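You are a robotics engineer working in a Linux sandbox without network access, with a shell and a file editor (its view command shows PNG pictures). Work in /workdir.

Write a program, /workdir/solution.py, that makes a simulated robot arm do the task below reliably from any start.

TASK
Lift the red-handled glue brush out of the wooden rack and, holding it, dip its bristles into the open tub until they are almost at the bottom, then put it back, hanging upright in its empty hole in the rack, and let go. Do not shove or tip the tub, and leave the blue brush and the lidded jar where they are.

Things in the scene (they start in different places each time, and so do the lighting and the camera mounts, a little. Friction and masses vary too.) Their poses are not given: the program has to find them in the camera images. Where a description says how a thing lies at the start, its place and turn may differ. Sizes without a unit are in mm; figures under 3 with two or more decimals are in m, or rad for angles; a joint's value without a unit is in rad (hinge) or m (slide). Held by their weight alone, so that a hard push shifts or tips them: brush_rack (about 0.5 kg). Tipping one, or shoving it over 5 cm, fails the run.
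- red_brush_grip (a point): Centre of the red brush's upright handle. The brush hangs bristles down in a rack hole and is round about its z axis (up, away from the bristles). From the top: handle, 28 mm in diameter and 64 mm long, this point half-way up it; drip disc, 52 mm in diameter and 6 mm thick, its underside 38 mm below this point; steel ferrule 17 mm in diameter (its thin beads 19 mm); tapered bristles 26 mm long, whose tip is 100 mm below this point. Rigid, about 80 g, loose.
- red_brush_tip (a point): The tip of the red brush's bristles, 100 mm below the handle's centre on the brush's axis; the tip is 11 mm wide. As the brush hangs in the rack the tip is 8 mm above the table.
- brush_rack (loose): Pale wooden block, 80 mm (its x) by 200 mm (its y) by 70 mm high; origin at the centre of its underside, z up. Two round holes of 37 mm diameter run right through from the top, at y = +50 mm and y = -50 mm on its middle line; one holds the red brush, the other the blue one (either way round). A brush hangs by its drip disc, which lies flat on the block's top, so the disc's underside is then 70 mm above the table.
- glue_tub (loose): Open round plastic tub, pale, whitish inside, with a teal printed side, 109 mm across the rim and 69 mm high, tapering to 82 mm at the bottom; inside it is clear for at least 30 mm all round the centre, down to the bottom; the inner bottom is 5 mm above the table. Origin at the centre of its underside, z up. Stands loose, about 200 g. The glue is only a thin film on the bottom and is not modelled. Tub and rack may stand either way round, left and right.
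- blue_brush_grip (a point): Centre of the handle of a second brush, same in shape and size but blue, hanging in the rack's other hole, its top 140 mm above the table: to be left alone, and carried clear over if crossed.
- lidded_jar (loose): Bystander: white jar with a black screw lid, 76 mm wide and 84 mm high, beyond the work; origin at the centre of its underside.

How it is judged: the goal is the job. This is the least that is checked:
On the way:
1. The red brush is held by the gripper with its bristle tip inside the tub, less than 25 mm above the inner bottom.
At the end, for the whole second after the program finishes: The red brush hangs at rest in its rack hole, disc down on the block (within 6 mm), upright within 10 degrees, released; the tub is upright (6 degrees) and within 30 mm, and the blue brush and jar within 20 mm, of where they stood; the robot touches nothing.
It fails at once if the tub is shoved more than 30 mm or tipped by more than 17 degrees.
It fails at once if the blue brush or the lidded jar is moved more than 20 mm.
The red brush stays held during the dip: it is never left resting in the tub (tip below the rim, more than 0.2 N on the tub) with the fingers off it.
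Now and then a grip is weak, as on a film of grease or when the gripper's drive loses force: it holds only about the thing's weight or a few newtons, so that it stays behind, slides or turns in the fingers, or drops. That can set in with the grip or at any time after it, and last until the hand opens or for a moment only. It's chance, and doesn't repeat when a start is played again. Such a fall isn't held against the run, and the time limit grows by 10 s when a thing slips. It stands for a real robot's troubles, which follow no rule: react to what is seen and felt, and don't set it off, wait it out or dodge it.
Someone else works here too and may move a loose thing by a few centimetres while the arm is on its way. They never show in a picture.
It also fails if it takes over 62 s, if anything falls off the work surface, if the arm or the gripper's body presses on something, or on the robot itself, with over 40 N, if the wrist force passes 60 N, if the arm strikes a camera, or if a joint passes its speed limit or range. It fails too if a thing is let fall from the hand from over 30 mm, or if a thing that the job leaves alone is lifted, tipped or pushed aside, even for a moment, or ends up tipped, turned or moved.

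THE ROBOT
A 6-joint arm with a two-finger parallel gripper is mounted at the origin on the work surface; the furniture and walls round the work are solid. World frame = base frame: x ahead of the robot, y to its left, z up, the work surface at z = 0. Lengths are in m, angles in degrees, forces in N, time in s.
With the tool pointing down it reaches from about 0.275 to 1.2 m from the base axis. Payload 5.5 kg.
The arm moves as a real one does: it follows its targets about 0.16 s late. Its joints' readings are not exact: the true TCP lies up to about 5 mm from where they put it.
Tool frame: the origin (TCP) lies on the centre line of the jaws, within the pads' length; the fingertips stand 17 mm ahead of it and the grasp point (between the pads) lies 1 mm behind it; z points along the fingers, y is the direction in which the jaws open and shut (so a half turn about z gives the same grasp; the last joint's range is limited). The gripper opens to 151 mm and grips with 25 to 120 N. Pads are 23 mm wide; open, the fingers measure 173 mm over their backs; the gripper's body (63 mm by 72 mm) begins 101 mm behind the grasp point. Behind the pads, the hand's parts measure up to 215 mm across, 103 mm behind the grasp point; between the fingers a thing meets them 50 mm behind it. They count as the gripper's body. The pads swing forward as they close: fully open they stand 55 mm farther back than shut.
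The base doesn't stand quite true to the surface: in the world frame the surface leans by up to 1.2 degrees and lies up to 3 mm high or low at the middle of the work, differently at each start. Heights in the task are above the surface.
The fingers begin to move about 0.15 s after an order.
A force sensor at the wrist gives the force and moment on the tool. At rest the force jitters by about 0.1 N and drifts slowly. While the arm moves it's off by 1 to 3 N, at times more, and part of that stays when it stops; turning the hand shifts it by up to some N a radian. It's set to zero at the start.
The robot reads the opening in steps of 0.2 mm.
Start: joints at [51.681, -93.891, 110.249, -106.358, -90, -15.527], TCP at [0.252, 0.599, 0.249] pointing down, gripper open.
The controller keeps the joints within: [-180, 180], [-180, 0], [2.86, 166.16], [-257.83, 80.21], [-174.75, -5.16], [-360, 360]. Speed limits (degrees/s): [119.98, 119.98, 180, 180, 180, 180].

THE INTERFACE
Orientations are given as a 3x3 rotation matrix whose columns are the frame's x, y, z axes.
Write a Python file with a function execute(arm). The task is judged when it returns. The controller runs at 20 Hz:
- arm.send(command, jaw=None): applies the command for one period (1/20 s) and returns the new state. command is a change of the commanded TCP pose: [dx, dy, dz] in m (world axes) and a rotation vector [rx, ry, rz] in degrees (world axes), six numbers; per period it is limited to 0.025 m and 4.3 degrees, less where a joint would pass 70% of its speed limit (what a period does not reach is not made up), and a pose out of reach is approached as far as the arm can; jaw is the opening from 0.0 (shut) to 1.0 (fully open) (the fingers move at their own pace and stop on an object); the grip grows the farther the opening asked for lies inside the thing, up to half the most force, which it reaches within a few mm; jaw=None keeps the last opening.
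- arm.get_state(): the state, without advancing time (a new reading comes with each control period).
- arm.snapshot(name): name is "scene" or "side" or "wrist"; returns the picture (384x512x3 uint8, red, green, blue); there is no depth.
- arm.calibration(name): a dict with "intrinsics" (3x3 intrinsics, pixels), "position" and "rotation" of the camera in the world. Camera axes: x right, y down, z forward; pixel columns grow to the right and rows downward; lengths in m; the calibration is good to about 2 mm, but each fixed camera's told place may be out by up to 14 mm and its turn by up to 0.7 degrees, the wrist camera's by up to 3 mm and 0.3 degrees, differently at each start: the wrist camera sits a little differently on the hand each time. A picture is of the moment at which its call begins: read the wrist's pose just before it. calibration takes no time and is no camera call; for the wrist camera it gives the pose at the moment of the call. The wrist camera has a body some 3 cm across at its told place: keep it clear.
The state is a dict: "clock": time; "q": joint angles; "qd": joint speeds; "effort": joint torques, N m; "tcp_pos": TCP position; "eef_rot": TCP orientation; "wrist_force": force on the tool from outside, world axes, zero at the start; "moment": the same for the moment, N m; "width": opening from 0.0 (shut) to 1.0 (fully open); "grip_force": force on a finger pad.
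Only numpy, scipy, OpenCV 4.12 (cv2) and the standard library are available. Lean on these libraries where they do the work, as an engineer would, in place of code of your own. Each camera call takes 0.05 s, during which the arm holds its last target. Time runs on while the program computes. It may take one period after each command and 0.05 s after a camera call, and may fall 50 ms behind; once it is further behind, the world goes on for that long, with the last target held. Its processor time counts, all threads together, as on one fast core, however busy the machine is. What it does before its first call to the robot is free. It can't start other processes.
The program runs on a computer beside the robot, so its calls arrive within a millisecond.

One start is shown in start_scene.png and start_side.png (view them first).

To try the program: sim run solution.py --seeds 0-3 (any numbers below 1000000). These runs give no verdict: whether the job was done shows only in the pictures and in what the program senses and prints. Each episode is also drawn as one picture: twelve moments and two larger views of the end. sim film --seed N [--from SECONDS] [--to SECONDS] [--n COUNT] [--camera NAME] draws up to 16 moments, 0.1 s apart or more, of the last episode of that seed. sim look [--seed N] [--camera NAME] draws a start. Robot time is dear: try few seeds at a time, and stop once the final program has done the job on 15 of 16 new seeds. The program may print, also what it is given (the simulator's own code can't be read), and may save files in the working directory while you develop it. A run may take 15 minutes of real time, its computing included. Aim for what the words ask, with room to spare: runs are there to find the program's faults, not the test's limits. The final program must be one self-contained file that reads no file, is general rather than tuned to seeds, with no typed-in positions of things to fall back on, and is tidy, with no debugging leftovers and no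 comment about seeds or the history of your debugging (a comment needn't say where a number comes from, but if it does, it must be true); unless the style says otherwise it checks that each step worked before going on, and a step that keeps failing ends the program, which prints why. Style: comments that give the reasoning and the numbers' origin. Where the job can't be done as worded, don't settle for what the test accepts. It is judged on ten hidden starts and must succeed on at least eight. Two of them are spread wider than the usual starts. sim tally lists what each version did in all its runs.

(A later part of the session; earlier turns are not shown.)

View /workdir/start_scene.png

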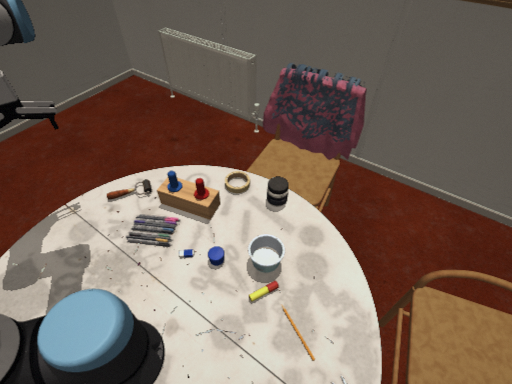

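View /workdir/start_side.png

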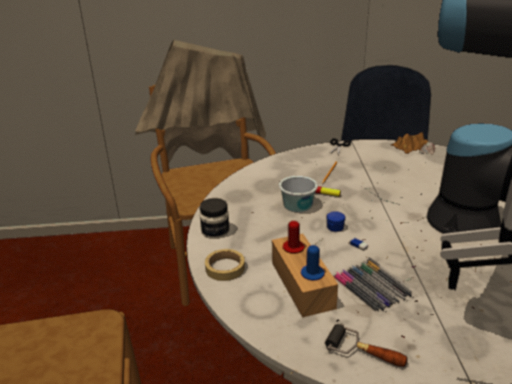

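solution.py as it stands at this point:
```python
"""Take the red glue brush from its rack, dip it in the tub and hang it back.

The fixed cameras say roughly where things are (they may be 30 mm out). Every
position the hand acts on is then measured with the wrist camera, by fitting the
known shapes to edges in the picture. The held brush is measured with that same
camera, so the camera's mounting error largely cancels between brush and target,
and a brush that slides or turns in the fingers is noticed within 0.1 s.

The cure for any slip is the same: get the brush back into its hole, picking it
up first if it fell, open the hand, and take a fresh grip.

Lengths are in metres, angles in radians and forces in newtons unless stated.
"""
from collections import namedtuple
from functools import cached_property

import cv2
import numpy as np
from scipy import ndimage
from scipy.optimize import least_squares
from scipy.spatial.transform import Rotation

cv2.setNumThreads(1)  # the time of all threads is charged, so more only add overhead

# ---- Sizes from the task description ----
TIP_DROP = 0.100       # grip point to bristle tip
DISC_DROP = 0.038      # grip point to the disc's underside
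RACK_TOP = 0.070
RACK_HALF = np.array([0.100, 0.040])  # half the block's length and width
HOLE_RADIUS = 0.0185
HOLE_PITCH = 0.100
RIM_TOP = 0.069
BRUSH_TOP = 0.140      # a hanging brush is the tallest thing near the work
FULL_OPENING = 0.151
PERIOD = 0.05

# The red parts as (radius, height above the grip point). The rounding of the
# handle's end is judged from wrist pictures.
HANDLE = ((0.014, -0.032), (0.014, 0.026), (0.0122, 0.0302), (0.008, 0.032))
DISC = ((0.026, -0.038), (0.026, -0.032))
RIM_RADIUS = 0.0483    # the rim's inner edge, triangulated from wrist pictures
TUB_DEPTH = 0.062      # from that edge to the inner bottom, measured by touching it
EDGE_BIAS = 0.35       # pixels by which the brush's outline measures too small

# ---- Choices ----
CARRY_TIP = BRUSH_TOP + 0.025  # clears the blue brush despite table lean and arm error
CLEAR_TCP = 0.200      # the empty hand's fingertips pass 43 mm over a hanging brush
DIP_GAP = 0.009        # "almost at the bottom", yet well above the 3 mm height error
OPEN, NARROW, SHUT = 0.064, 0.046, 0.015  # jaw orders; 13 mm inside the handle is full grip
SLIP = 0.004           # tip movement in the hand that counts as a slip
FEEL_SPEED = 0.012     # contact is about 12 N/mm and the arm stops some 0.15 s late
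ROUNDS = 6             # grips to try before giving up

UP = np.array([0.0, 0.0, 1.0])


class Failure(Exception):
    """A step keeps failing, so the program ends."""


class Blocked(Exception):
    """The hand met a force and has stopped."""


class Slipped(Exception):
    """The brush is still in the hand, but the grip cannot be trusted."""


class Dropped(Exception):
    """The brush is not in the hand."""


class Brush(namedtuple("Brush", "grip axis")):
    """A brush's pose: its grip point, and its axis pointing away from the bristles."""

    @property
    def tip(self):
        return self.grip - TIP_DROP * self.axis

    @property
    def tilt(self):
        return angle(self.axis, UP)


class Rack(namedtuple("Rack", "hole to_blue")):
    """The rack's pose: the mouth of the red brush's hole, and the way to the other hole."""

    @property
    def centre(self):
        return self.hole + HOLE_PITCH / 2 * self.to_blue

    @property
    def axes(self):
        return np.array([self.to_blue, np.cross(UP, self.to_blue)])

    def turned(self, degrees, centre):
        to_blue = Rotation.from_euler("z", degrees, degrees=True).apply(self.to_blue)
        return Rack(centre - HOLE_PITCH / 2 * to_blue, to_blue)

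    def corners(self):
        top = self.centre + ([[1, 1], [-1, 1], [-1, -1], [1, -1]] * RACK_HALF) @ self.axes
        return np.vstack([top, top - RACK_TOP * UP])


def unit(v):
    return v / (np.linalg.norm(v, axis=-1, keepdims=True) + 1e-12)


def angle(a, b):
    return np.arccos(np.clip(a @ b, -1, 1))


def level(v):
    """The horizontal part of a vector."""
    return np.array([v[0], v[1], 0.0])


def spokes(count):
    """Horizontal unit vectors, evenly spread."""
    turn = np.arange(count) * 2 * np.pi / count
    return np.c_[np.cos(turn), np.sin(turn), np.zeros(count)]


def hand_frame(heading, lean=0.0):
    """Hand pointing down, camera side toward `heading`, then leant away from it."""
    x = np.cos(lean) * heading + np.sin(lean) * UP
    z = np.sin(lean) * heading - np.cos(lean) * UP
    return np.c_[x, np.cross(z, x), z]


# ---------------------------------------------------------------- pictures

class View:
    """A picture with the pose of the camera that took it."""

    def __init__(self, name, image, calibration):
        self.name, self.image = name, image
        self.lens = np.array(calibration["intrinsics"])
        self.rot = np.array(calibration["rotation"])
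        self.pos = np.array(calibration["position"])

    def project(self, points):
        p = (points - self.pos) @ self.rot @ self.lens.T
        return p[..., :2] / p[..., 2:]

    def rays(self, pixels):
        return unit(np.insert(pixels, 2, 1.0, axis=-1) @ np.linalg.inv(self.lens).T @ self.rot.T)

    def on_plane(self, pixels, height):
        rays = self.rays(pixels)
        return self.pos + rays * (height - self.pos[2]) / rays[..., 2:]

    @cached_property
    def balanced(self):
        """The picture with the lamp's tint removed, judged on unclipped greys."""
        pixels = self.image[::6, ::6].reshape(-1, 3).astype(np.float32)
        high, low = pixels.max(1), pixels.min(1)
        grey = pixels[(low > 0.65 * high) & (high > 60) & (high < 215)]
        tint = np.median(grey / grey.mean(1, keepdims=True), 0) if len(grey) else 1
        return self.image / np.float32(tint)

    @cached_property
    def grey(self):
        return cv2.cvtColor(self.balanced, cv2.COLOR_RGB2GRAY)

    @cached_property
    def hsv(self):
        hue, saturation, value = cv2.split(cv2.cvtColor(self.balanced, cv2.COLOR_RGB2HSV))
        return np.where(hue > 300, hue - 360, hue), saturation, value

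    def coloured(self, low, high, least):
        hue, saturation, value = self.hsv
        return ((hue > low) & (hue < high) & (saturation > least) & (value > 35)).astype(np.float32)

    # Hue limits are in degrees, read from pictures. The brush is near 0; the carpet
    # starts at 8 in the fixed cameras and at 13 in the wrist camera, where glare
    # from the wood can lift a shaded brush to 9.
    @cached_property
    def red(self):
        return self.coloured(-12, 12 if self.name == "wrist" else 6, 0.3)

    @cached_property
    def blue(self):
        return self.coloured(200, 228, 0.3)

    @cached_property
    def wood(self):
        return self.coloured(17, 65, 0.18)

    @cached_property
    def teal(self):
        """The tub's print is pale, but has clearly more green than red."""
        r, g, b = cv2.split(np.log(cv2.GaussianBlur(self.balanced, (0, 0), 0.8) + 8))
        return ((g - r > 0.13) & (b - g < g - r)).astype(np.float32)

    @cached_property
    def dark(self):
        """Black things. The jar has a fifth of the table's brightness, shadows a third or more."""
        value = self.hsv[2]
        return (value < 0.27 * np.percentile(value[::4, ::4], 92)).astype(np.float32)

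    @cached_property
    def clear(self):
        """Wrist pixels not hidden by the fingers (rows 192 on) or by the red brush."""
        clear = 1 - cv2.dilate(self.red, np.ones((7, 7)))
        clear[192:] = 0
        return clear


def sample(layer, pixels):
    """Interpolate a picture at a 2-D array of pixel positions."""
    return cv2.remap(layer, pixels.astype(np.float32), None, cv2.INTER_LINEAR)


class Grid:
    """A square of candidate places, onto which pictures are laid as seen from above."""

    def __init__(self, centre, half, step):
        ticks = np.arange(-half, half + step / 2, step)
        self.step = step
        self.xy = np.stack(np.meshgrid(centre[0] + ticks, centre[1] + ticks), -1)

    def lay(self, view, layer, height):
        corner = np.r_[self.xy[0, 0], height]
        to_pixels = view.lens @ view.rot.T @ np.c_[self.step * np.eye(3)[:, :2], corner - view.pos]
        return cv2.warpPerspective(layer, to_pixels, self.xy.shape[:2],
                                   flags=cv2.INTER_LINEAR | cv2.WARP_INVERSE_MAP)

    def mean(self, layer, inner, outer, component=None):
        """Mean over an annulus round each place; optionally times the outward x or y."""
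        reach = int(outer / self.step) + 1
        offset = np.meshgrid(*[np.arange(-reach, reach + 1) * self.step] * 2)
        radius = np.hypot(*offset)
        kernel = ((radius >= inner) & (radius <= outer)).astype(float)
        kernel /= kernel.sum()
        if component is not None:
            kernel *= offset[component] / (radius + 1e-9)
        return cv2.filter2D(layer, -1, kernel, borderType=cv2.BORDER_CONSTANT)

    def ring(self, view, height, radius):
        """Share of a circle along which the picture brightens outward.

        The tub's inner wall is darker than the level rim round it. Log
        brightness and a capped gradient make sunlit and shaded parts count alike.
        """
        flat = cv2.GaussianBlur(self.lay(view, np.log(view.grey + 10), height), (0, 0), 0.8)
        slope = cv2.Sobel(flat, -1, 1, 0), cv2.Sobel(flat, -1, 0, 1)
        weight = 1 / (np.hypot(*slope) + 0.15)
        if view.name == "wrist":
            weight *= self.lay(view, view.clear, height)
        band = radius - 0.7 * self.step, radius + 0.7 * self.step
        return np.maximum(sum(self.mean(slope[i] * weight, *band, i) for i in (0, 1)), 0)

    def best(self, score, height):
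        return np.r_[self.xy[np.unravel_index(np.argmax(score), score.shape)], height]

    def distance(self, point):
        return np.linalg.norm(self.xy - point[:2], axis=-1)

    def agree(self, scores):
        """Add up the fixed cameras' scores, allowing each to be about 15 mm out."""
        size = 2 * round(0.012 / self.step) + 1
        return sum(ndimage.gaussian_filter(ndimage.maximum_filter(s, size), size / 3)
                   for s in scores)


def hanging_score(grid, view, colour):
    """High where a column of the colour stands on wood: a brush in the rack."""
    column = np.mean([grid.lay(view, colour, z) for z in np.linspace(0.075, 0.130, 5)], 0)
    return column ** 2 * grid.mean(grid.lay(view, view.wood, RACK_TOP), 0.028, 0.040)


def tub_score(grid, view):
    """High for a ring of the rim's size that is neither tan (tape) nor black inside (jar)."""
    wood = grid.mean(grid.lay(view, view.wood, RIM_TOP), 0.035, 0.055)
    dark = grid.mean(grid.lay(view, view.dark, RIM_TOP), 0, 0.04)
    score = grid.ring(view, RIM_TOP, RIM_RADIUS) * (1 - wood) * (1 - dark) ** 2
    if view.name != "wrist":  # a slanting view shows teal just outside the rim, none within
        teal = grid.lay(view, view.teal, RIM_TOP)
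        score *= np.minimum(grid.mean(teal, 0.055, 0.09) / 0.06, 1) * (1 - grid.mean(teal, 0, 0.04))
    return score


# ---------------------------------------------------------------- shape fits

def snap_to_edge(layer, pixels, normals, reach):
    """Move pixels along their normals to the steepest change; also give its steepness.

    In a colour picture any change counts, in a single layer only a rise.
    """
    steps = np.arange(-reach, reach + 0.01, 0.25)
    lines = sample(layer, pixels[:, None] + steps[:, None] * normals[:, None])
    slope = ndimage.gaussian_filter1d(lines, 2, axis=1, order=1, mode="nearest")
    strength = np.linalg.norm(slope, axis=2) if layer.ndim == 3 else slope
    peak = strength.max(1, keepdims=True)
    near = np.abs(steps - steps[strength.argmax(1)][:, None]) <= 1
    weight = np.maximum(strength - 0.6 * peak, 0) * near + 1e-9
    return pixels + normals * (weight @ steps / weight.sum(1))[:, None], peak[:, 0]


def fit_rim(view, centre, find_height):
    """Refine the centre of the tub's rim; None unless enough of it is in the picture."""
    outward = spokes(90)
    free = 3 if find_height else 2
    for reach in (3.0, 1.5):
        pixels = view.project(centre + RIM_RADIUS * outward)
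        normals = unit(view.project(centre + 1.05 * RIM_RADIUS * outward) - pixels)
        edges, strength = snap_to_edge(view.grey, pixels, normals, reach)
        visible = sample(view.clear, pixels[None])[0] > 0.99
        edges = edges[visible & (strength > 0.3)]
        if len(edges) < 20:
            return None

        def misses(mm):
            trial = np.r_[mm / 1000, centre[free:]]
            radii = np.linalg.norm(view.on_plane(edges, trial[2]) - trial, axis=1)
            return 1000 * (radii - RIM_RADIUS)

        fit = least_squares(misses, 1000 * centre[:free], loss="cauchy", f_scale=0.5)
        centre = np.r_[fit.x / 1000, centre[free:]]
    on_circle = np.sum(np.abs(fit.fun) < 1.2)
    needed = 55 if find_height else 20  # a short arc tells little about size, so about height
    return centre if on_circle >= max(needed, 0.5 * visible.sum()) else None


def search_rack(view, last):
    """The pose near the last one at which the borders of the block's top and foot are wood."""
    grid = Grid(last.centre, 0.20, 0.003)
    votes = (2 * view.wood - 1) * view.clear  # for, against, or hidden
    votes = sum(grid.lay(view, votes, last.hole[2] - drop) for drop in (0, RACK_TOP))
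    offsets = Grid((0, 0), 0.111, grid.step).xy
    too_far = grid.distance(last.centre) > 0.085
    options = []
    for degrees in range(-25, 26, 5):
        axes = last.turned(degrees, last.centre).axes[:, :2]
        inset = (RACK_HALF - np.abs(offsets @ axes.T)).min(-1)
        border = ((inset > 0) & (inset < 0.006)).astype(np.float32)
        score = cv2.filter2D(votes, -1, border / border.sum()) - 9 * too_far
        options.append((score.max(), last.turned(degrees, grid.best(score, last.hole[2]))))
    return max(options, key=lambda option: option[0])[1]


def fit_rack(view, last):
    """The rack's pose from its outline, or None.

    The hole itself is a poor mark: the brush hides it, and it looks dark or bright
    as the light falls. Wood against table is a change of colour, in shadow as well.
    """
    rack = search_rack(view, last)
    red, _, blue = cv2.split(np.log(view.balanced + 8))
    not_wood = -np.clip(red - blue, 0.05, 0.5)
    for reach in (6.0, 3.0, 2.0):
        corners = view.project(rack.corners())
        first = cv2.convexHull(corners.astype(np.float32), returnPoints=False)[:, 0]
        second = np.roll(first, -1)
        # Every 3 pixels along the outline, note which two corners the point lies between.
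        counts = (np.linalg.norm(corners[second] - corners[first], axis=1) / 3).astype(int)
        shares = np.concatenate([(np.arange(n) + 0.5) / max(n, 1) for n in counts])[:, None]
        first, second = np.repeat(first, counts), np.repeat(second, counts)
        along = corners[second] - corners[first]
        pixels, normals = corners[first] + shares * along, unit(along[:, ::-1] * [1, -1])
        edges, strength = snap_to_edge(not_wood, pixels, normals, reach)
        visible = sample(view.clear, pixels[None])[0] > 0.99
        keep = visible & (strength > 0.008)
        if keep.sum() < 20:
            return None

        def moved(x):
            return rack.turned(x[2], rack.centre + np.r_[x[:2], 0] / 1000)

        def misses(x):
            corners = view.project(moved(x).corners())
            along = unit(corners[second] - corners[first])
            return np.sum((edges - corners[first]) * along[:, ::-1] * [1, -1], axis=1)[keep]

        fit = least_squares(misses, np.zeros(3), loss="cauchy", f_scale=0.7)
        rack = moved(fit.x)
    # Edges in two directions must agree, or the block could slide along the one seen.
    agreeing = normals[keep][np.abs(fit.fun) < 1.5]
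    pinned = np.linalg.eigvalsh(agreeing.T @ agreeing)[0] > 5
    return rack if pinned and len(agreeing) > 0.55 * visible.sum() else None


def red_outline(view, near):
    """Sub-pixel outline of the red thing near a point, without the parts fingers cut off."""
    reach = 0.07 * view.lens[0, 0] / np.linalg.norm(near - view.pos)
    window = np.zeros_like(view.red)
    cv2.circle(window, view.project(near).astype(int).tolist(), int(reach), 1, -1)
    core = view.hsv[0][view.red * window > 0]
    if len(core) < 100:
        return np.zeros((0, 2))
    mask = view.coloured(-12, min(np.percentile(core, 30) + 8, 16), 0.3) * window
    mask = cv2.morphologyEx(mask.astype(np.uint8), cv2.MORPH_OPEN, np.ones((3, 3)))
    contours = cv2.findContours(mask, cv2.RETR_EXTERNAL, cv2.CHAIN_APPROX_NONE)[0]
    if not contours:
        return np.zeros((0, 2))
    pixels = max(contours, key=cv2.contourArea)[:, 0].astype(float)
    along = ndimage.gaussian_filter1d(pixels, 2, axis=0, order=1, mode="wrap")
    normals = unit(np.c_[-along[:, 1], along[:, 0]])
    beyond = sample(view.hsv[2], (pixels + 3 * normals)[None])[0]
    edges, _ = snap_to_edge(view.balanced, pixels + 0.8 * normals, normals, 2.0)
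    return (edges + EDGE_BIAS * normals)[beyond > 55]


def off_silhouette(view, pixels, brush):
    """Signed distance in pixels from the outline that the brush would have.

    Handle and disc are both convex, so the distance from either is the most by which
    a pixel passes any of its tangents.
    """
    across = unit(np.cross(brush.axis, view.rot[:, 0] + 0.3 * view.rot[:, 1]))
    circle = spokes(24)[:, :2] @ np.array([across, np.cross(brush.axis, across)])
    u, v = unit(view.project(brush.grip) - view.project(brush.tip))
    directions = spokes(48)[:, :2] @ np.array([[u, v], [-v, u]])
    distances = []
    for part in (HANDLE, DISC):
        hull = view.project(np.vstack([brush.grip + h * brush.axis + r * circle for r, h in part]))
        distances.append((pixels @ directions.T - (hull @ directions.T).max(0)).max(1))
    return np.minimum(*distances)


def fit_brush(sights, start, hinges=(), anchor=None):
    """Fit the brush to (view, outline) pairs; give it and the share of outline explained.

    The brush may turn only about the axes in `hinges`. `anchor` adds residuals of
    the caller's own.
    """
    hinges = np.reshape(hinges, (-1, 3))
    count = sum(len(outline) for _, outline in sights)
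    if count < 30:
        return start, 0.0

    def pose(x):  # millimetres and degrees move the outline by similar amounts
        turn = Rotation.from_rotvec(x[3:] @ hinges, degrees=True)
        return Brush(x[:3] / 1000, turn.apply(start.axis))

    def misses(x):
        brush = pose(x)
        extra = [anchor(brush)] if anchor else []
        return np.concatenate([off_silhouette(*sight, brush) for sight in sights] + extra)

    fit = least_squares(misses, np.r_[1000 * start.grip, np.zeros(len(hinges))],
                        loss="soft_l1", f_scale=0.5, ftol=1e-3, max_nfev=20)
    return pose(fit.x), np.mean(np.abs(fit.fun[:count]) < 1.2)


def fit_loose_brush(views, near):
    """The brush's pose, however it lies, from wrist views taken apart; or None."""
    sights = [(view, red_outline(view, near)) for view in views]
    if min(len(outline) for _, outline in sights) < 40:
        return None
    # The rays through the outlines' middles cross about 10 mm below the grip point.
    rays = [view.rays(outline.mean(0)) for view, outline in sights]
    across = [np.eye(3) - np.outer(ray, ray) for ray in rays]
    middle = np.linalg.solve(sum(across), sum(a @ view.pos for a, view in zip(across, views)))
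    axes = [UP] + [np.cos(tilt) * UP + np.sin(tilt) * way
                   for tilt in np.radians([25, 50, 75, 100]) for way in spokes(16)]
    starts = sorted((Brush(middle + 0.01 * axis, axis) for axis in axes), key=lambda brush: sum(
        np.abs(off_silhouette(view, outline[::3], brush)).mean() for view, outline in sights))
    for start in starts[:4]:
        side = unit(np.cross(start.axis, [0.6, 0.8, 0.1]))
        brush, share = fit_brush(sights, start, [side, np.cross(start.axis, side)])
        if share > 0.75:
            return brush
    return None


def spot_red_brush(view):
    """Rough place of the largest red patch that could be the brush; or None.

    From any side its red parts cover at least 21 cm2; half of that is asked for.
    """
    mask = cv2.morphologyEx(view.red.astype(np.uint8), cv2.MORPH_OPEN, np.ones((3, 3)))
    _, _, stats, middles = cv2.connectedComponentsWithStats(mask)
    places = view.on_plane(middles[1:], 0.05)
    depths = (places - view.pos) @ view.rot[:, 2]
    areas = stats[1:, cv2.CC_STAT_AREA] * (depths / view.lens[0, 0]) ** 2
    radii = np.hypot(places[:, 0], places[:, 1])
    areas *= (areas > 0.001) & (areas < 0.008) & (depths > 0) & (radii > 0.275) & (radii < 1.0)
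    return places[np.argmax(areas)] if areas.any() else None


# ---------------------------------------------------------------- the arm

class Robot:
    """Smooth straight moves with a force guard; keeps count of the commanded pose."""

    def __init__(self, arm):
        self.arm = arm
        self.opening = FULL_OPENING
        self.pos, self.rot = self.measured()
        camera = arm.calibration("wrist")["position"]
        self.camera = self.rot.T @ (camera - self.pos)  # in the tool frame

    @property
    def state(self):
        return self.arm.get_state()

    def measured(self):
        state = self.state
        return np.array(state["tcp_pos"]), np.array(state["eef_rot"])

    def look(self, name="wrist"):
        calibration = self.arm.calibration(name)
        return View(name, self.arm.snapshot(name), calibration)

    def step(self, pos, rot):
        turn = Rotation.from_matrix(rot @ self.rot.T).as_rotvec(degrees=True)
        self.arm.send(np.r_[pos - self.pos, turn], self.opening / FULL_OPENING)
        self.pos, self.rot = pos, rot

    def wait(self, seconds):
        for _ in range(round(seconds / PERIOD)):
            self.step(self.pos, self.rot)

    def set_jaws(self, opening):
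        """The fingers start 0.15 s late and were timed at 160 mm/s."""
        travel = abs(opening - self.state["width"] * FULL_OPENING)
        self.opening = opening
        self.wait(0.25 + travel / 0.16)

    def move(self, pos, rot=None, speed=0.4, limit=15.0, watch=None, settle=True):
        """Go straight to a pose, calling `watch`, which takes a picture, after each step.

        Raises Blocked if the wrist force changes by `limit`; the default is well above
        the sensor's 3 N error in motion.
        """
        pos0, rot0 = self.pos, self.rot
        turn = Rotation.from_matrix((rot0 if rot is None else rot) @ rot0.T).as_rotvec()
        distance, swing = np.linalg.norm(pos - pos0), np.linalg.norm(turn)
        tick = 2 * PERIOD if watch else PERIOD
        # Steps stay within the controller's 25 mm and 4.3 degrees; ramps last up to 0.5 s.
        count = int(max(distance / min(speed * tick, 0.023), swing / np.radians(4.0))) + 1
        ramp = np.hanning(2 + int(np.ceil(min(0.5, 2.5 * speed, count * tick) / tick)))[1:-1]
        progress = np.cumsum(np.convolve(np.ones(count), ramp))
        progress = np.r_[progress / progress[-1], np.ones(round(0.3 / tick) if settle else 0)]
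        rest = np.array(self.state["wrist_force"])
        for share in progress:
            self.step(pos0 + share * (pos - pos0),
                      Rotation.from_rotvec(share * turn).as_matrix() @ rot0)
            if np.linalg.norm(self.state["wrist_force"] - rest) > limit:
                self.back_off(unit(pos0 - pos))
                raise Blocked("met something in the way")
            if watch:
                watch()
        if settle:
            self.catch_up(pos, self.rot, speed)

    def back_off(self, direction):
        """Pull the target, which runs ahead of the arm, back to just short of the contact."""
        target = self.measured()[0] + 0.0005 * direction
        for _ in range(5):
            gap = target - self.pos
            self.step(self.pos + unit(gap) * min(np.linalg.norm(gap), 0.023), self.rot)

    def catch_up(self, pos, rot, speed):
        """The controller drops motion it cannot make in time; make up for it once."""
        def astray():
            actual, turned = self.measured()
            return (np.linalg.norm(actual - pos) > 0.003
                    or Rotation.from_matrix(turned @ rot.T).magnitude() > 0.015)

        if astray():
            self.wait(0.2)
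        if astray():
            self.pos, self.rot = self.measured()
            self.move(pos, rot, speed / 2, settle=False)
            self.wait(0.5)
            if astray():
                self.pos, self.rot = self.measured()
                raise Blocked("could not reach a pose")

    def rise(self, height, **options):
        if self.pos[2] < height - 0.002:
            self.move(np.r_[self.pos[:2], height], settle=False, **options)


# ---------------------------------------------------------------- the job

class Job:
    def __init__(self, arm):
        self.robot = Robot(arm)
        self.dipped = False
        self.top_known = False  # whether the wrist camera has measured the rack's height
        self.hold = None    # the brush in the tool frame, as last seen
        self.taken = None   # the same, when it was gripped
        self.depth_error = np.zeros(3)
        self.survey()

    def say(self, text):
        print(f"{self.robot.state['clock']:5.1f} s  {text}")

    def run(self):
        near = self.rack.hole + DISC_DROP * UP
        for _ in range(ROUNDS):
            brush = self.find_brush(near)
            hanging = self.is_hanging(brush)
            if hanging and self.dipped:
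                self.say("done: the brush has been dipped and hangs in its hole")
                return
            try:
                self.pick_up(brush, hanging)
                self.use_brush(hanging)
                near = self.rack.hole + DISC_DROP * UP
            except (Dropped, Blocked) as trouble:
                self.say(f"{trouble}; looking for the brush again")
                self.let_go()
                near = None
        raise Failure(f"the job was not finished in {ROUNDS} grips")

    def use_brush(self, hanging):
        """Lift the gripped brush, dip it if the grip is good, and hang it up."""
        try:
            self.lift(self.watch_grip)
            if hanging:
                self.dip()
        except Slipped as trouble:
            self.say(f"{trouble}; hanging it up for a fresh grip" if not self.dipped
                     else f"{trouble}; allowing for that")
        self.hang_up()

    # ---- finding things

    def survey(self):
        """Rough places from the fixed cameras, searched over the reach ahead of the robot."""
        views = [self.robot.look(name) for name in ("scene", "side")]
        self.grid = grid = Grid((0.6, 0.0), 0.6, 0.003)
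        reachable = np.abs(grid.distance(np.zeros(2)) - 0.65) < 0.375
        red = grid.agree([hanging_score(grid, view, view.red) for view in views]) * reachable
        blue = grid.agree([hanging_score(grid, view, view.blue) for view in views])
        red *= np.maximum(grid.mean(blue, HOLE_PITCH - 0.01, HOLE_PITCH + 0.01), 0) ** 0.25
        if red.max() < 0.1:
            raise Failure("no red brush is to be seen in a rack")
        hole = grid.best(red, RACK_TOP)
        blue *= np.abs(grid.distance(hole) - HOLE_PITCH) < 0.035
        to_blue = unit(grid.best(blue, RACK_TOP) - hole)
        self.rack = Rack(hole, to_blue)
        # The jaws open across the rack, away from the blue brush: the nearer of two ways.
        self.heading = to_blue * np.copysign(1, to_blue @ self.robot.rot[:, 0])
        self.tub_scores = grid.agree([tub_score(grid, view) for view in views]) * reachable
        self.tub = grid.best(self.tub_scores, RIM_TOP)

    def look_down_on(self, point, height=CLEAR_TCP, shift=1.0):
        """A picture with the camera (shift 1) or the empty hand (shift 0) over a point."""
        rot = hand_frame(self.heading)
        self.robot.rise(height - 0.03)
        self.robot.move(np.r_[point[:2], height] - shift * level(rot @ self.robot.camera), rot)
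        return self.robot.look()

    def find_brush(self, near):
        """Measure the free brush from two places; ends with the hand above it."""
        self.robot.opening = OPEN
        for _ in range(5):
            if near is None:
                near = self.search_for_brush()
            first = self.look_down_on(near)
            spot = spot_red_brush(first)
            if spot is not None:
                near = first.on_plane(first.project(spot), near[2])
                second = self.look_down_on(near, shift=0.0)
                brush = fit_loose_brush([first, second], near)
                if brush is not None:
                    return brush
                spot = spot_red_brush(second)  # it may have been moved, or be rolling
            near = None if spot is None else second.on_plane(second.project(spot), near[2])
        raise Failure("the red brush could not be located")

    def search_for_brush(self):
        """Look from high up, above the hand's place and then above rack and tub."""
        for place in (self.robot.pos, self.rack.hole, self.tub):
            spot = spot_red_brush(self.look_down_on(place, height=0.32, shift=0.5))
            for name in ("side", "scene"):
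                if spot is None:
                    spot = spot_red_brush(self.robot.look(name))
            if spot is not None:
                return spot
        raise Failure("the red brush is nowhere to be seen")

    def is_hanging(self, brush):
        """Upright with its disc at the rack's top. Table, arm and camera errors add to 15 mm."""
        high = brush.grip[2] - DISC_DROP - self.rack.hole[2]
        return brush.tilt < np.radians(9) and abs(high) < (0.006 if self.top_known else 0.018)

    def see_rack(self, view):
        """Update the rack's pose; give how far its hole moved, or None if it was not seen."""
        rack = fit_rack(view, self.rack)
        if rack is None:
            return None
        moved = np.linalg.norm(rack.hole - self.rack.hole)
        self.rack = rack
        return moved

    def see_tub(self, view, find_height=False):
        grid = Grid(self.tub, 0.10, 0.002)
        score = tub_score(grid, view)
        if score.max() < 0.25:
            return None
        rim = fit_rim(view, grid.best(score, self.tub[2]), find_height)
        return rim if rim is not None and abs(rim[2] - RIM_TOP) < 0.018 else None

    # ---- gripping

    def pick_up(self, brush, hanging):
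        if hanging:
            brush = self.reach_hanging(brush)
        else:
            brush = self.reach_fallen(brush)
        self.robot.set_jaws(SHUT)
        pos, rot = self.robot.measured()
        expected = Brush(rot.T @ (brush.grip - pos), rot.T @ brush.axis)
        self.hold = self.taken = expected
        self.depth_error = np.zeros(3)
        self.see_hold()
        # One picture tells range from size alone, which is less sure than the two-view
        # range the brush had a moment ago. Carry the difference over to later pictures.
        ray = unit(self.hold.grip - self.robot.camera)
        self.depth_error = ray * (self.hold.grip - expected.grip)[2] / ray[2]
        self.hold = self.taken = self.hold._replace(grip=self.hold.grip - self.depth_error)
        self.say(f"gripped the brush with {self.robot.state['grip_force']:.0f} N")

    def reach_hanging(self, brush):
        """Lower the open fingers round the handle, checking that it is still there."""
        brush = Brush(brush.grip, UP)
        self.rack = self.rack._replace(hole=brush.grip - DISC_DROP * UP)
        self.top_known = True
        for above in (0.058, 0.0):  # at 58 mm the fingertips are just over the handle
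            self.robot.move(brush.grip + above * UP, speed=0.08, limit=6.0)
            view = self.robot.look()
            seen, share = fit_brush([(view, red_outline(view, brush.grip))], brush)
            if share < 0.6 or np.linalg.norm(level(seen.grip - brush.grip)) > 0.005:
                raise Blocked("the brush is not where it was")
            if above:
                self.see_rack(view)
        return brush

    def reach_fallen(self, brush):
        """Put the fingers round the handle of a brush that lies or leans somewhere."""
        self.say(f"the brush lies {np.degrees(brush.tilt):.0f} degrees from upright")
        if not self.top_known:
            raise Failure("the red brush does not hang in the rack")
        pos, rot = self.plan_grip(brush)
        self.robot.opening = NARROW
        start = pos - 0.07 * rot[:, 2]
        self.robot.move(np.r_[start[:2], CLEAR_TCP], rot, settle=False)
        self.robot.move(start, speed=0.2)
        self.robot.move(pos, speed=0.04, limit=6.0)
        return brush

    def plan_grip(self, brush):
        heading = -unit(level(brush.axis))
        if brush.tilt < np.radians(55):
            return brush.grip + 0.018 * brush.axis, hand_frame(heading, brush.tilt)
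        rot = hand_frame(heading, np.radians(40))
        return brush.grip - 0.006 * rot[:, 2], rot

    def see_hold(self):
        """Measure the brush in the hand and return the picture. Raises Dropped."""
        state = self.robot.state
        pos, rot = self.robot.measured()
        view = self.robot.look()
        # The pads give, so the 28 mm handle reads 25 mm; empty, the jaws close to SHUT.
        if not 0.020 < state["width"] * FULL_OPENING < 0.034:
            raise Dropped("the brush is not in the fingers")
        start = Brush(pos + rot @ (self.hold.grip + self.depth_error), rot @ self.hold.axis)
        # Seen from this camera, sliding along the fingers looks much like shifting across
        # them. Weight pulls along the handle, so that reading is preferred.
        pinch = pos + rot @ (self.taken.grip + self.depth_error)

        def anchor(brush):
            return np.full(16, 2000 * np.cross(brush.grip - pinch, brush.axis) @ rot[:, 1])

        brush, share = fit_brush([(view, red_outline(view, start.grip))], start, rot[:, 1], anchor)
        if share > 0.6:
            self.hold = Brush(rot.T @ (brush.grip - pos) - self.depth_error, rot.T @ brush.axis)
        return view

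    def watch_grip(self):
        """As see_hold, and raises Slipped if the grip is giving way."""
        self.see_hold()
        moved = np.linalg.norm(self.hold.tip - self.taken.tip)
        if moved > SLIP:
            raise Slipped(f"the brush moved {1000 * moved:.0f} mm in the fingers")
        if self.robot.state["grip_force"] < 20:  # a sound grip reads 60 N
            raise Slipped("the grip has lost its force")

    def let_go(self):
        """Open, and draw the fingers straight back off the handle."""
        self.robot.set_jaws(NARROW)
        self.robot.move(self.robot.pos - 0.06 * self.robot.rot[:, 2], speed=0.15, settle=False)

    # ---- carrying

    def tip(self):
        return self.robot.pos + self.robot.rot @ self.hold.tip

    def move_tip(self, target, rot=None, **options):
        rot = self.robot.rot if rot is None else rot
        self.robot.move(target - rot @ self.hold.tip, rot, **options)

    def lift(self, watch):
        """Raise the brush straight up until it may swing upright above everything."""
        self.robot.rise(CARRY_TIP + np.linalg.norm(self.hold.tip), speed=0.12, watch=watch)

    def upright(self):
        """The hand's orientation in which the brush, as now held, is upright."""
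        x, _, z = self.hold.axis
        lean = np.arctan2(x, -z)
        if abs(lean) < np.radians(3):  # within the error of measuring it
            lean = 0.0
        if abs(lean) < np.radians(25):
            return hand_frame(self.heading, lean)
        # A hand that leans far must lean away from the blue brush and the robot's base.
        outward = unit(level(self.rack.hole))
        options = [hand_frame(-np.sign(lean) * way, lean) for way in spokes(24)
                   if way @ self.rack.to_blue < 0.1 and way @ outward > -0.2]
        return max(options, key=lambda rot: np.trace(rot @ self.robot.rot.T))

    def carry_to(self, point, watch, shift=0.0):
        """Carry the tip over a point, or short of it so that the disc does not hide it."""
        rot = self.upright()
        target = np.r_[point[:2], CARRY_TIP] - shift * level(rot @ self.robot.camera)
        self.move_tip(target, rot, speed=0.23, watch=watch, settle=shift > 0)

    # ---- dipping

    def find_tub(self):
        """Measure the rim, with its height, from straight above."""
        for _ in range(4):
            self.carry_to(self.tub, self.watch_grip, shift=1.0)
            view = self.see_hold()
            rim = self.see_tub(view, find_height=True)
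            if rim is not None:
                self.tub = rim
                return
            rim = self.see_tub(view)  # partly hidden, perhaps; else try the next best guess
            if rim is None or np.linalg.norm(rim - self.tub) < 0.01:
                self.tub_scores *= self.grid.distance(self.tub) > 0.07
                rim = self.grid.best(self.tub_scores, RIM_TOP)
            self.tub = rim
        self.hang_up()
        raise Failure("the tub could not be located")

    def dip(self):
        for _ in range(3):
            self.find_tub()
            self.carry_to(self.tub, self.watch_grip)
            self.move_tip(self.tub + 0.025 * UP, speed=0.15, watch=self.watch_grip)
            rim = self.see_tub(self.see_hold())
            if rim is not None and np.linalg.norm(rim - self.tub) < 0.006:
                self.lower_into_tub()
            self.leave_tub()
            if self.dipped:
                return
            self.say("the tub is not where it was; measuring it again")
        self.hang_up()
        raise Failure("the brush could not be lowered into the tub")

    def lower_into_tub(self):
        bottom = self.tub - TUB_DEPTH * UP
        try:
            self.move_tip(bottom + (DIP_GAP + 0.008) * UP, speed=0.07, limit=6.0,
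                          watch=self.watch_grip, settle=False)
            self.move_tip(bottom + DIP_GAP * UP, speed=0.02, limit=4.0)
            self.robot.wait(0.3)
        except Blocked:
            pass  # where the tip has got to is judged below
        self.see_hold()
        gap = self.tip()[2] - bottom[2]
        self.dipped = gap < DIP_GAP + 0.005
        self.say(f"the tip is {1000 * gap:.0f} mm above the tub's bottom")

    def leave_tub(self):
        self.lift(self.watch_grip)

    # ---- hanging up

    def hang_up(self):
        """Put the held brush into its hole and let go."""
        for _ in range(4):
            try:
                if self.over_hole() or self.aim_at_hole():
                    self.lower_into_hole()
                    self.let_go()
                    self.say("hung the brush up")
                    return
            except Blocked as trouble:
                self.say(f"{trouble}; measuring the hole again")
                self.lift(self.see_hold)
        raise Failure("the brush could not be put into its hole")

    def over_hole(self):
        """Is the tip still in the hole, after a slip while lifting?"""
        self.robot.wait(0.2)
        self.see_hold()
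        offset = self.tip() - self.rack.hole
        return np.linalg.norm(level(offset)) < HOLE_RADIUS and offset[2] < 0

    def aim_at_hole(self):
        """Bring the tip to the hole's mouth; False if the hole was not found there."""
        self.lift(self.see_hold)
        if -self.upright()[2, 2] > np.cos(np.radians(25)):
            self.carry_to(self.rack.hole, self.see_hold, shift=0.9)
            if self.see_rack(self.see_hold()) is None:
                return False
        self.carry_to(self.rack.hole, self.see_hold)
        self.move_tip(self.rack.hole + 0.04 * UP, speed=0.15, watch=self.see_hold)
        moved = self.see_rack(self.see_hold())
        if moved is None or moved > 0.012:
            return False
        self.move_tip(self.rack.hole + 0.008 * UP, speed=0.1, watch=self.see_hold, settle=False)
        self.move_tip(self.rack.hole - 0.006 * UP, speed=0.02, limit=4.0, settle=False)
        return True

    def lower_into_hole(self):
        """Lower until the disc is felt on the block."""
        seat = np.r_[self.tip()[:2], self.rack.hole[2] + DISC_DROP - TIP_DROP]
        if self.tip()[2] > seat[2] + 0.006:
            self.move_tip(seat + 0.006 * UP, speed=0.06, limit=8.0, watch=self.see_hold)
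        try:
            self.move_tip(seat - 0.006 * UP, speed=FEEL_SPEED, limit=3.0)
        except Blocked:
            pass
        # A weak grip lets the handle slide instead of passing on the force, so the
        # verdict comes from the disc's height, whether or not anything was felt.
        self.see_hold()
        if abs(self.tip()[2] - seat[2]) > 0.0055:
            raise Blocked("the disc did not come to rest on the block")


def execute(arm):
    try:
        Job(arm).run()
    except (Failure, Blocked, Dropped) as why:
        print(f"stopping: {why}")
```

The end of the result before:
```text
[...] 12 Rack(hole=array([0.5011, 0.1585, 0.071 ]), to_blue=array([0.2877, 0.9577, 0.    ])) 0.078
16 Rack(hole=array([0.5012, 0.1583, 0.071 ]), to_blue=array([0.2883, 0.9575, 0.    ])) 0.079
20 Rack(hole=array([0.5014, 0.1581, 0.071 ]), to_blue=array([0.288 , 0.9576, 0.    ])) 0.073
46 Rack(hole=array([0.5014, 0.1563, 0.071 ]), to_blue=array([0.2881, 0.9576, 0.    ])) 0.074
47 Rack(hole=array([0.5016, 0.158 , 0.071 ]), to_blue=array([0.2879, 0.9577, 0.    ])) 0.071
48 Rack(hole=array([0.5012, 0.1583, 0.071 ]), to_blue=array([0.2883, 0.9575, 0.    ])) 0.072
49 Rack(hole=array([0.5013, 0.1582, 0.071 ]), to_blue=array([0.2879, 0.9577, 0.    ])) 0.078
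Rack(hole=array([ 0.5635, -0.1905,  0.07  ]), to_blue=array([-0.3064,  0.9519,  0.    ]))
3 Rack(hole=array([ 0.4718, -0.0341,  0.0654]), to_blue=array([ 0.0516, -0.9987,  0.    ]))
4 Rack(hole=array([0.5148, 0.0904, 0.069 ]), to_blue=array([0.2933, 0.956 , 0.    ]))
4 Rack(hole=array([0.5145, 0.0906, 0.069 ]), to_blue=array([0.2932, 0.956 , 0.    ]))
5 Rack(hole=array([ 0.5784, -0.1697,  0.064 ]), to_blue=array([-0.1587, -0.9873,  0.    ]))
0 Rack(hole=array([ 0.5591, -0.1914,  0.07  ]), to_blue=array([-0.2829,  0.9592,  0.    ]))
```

```bash
cd /workdir; cat > ed.py <<'E'
s=open('solution.py').read()
def rep(a,b):
    global s
    assert a in s,a
    s=s.replace(a,b)
def cut(a,b,new):
    global s
    i=s.index(a); j=s.index(b,i); s=s[:i]+new+s[j:]
def save(): open('solution.py','w').write(s)
E
python3 - <<'E'
exec(open('ed.py').read())
cut("def hand_frame","# ------",'''def bearing(v):
    return np.arctan2(v[1], v[0])


def hand_frame(yaw, lean):
    """The hand pointing down with its camera toward `yaw`, then leant away from there."""
    heading = np.array([np.cos(yaw), np.sin(yaw), 0.0])
    x = np.cos(lean) * heading + np.sin(lean) * UP
    z = np.sin(lean) * heading - np.cos(lean) * UP
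    return np.c_[x, np.cross(z, x), z]


''')
cut("class Robot:","# ---------------------------------------------------------------- the job",'''class Robot:
    """Smooth straight moves with a force guard; keeps count of the commanded pose.

    The jaws always stay level, so an orientation is a `turn`: (yaw, lean).
    """

    def __init__(self, arm):
        self.arm = arm
        self.opening = FULL_OPENING
        self.pos, self.rot = self.measured()
        self.turn = np.array([bearing(self.rot[:, 0]), 0.0])
        camera = arm.calibration("wrist")["position"]
        self.camera = self.rot.T @ (camera - self.pos)  # in the tool frame

    @property
    def state(self):
        return self.arm.get_state()

    def measured(self):
        state = self.state
        return np.array(state["tcp_pos"]), np.array(state["eef_rot"])

    def look(self, name="wrist"):
        calibration = self.arm.calibration(name)
        return View(name, self.arm.snapshot(name), calibration)

    def step(self, pos, rot):
        change = Rotation.from_matrix(rot @ self.rot.T).as_rotvec(degrees=True)
        self.arm.send(np.r_[pos - self.pos, change], self.opening / FULL_OPENING)
        self.pos, self.rot = pos, rot

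    def wait(self, seconds):
        for _ in range(round(seconds / PERIOD)):
            self.step(self.pos, self.rot)

    def set_jaws(self, opening):
        """The fingers start 0.15 s late and were timed at 160 mm/s."""
        travel = abs(opening - self.state["width"] * FULL_OPENING)
        self.opening = opening
        self.wait(0.25 + travel / 0.16)

    def nearest(self, turn):
        """The same orientation by the shortest way that leaves the last joint in range.

        That joint reads about the base angle minus the yaw, and may reach 360 degrees.
        """
        yaws = turn[0] + 2 * np.pi * np.arange(-2, 3)
        yaws = yaws[np.abs(yaws) < np.radians(260)]
        return np.array([yaws[np.argmin(np.abs(yaws - self.turn[0]))], turn[1]])

    def move(self, pos, turn=None, speed=0.4, limit=15.0, watch=None, settle=True):
        """Go straight to a pose, calling `watch`, which takes a picture, after each step.

        Raises Blocked if the wrist force changes by `limit`; the default is well above
        the sensor's 3 N error in motion.
        """
        pos0, turn0 = self.pos, self.turn
        turn = turn0 if turn is None else self.nearest(turn)
        tick = 2 * PERIOD if watch else PERIOD
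        # Steps stay within the controller's 25 mm and 4.3 degrees; ramps last up to 0.5 s.
        count = 1 + int(max(np.linalg.norm(pos - pos0) / min(speed * tick, 0.023),
                            np.linalg.norm(turn - turn0) / np.radians(4.0)))
        ramp = np.hanning(2 + int(np.ceil(min(0.5, 2.5 * speed, count * tick) / tick)))[1:-1]
        progress = np.cumsum(np.convolve(np.ones(count), ramp))
        progress = np.r_[progress / progress[-1], np.ones(round(0.3 / tick) if settle else 0)]
        rest = np.array(self.state["wrist_force"])
        for share in progress:
            self.turn = turn0 + share * (turn - turn0)
            self.step(pos0 + share * (pos - pos0), hand_frame(*self.turn))
            if np.linalg.norm(self.state["wrist_force"] - rest) > limit:
                self.back_off(unit(pos0 - pos))
                raise Blocked("met something in the way")
            if watch:
                watch()
        if settle:
            self.catch_up()

    def back_off(self, direction):
        """Pull the target, which runs ahead of the arm, back to just short of the contact."""
        target = self.measured()[0] + 0.0005 * direction
        for _ in range(5):
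            gap = target - self.pos
            self.step(self.pos + unit(gap) * min(np.linalg.norm(gap), 0.023), self.rot)

    def catch_up(self):
        """The controller drops motion that it cannot make in time; make up for that."""
        pos, rot = self.pos, self.rot
        for _ in range(4):
            actual, turned = self.measured()
            owed = Rotation.from_matrix(rot @ turned.T).as_rotvec()
            if np.linalg.norm(pos - actual) < 0.003 and np.linalg.norm(owed) < 0.015:
                return
            if np.abs(self.state["qd"]).max() < 1.0:  # at rest, so this is not just lag
                self.pos, self.rot = actual, turned
                for share in np.linspace(0.1, 1, 10):
                    self.step(actual + share * (pos - actual),
                              Rotation.from_rotvec(share * owed).as_matrix() @ turned)
            self.wait(0.25)
        self.pos, self.rot = self.measured()
        raise Blocked("could not reach a pose")

    def rise(self, height, **options):
        if self.pos[2] < height - 0.002:
            self.move(np.r_[self.pos[:2], height], settle=False, **options)


''')
rep("self.heading = to_blue * np.copysign(1, to_blue @ self.robot.rot[:, 0])","self.yaw = bearing(to_blue * np.copysign(1, to_blue @ self.robot.rot[:, 0]))")
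rep('''        rot = hand_frame(self.heading)
        self.robot.rise(height - 0.03)
        self.robot.move(np.r_[point[:2], height] - shift * level(rot @ self.robot.camera), rot)''','''        camera = level(hand_frame(self.yaw, 0) @ self.robot.camera)
        self.robot.rise(CLEAR_TCP - 0.03)
        self.robot.move(np.r_[point[:2], height] - shift * camera, (self.yaw, 0))''')
rep('''        pos, rot = self.plan_grip(brush)
        self.robot.opening = NARROW
        start = pos - 0.07 * rot[:, 2]
        self.robot.move(np.r_[start[:2], CLEAR_TCP], rot, settle=False)''','''        pos, turn = self.plan_grip(brush)
        self.robot.opening = NARROW
        start = pos - 0.07 * hand_frame(*turn)[:, 2]
        self.robot.move(np.r_[start[:2], CLEAR_TCP], turn, settle=False)''')
cut("    def plan_grip","    def see_hold",'''    def plan_grip(self, brush):
        yaw = bearing(-brush.axis)
        if brush.tilt < np.radians(55):
            return brush.grip + 0.018 * brush.axis, (yaw, brush.tilt)
        turn = yaw, np.radians(40)
        return brush.grip - 0.006 * hand_frame(*turn)[:, 2], turn

''')
rep('''    def move_tip(self, target, rot=None, **options):
        rot = self.robot.rot if rot is None else rot
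        self.robot.move(target - rot @ self.hold.tip, rot, **options)''','''    def move_tip(self, target, **options):
        self.robot.move(target - self.robot.rot @ self.hold.tip, **options)''')
cut("    def upright","    # ---- dipping",'''    def upright(self):
        """The hand's turn in which the brush, as now held, is upright."""
        x, _, z = self.hold.axis
        lean = np.arctan2(x, -z)
        if abs(lean) < np.radians(3):  # within the error of measuring it
            lean = 0.0
        if abs(lean) < SMALL_LEAN:
            return self.yaw, lean
        # A hand that leans far must lean away from the blue brush and the robot's base.
        outward = unit(level(self.rack.hole))
        options = [self.robot.nearest((bearing(-lean * way), lean)) for way in spokes(24)
                   if way @ self.rack.to_blue < 0.1 and way @ outward > -0.2]
        return min(options, key=lambda turn: abs(turn[0] - self.robot.turn[0]))

    def carry_to(self, point, watch, shift=0.0):
        """Carry the tip over a point, or short of it so that the disc does not hide it."""
        turn = self.upright()
        rot = hand_frame(*turn)
        tip = np.r_[point[:2], CARRY_TIP] - shift * level(rot @ self.robot.camera)
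        self.robot.move(tip - rot @ self.hold.tip, turn, 0.23, watch=watch, settle=shift > 0)

''')
rep("ROUNDS = 6 ","SMALL_LEAN = 0.4       # a hand leaning less than this still looks down on the rack\nROUNDS = 6 ")
rep("for _ in range(4):\n            try:\n                if self.over_hole() or self.aim_at_hole():","for attempt in range(4):\n            try:\n                if self.over_hole() or self.aim_at_hole(must_see=attempt < 1):")
cut("    def aim_at_hole","        self.move_tip(self.rack.hole + 0.008",'''    def aim_at_hole(self, must_see):
        """Bring the tip into the hole's mouth; False if the rack must be measured again.

        The rack is looked at twice, as it may be moved on the way. Without `must_see`,
        a look that shows nothing leaves the last pose standing, and touch has to decide.
        """
        self.lift(self.see_hold)
        if abs(self.upright()[1]) < SMALL_LEAN:
            self.carry_to(self.rack.hole, self.see_hold, shift=0.9)
            self.see_rack(self.see_hold())
        self.carry_to(self.rack.hole, self.see_hold)
        self.move_tip(self.rack.hole + 0.04 * UP, speed=0.15, watch=self.see_hold)
        moved = self.see_rack(self.see_hold())
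        if must_see if moved is None else moved > 0.012:
            return False
''')
save()
E
cat solution.py rec.py > t_rec.py; sim run t_rec.py --seeds 1,6-12
```

```text
seed 1: ran (30.11 s, 0.71 s of it while the program computed)
  peaks (forces smoothed over 0.04 s; joint_speed as a share of its limit): {'wrist_N': 14.25, 'joint_speed': 0.42}
  printed:
      7.0 s  gripped the brush with 60 N
     15.2 s  the tip is 9 mm above the tub's bottom
     26.7 s  hung the brush up
     28.3 s  done: the brush has been dipped and hangs in its hole
    /workdir/d/r_5929358440.pkl
seed 6: ran (26.53 s, 0.73 s of it while the program computed)
  peaks (forces smoothed over 0.04 s; joint_speed as a share of its limit): {'wrist_N': 13.59, 'joint_speed': 0.43}
  printed:
      6.4 s  gripped the brush with 60 N
     13.8 s  the tip is 9 mm above the tub's bottom
     23.1 s  hung the brush up
     24.7 s  done: the brush has been dipped and hangs in its hole
    /workdir/d/r_5926686526.pkl
seed 7: ran (26.41 s, 0.71 s of it while the program computed)
  peaks (forces smoothed over 0.04 s; joint_speed as a share of its limit): {'wrist_N': 11.26, 'joint_speed': 0.45}
  printed:
      6.4 s  gripped the brush with 60 N
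     13.0 s  the tip is 8 mm above the tub's bottom
     23.0 s  hung the brush up
     24.6 s  done: the brush has been dipped and hangs in its hole
    /workdir/d/r_5939562912.pkl
seed 8: ran (40.26 s, 0.76 s of it while the program computed)
  peaks (forces smoothed over 0.04 s; joint_speed as a share of its limit): {'wrist_N': 18.53, 'joint_speed': 0.38}
  printed:
      6.1 s  gripped the brush with 61 N
      6.3 s  the grip has lost its force; hanging it up for a fresh grip
      8.6 s  hung the brush up
     13.0 s  gripped the brush with 60 N
     22.2 s  the tip is 9 mm above the tub's bottom
     36.7 s  hung the brush up
     38.4 s  done: the brush has been dipped and hangs in its hole
    /workdir/d/r_6122317745.pkl
seed 9: stopped at 16.72 s: the force at the wrist passed 60 N (16.72 s, 0.19 s of it while the program computed)
  peaks (forces smoothed over 0.04 s; joint_speed as a share of its limit): {'wrist_N': 63.08, 'joint_speed': 0.42}
  printed:
      6.9 s  gripped the brush with 60 N
     10.1 s  the brush moved 74 mm in the fingers; hanging it up for a fresh grip
    /workdir/d/r_6092125739.pkl
seed 10: ran (26.22 s, 0.67 s of it while the program computed)
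  peaks (forces smoothed over 0.04 s; joint_speed as a share of its limit): {'wrist_N': 16.22, 'joint_speed': 0.46}
  printed:
      6.4 s  gripped the brush with 60 N
     13.6 s  the tip is 9 mm above the tub's bottom
     22.9 s  hung the brush up
     24.5 s  done: the brush has been dipped and hangs in its hole
    /workdir/d/r_6051621089.pkl
seed 11: ran (28.21 s, 0.71 s of it while the program computed)
  peaks (forces smoothed over 0.04 s; joint_speed as a share of its limit): {'wrist_N': 17.26, 'joint_speed': 0.45}
  printed:
      6.3 s  gripped the brush with 60 N
     14.6 s  the tip is 9 mm above the tub's bottom
     24.7 s  hung the brush up
     26.4 s  done: the brush has been dipped and hangs in its hole
    /workdir/d/r_6133320330.pkl
seed 12: ran (26.94 s, 0.69 s of it while the program computed)
  peaks (forces smoothed over 0.04 s; joint_speed as a share of its limit): {'wrist_N': 15.53, 'joint_speed': 0.43}
  printed:
      6.7 s  gripped the brush with 60 N
     13.6 s  the tip is 9 mm above the tub's bottom
     23.6 s  hung the brush up
     25.2 s  done: the brush has been dipped and hangs in its hole
    /workdir/d/r_6164086303.pkl
seed 1 drawn, picture: /workdir/pics/film_22_1.png
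seed 6 drawn, picture: /workdir/pics/film_22_6.png
seed 7 drawn, picture: /workdir/pics/film_22_7.png
seed 8 drawn, picture: /workdir/pics/film_22_8.png
seed 9 drawn, picture: /workdir/pics/film_22_9.png
seed 10 drawn, picture: /workdir/pics/film_22_10.png
seed 11 drawn, picture: /workdir/pics/film_22_11.png
seed 12 drawn, picture: /workdir/pics/film_22_12.png
8 run
```

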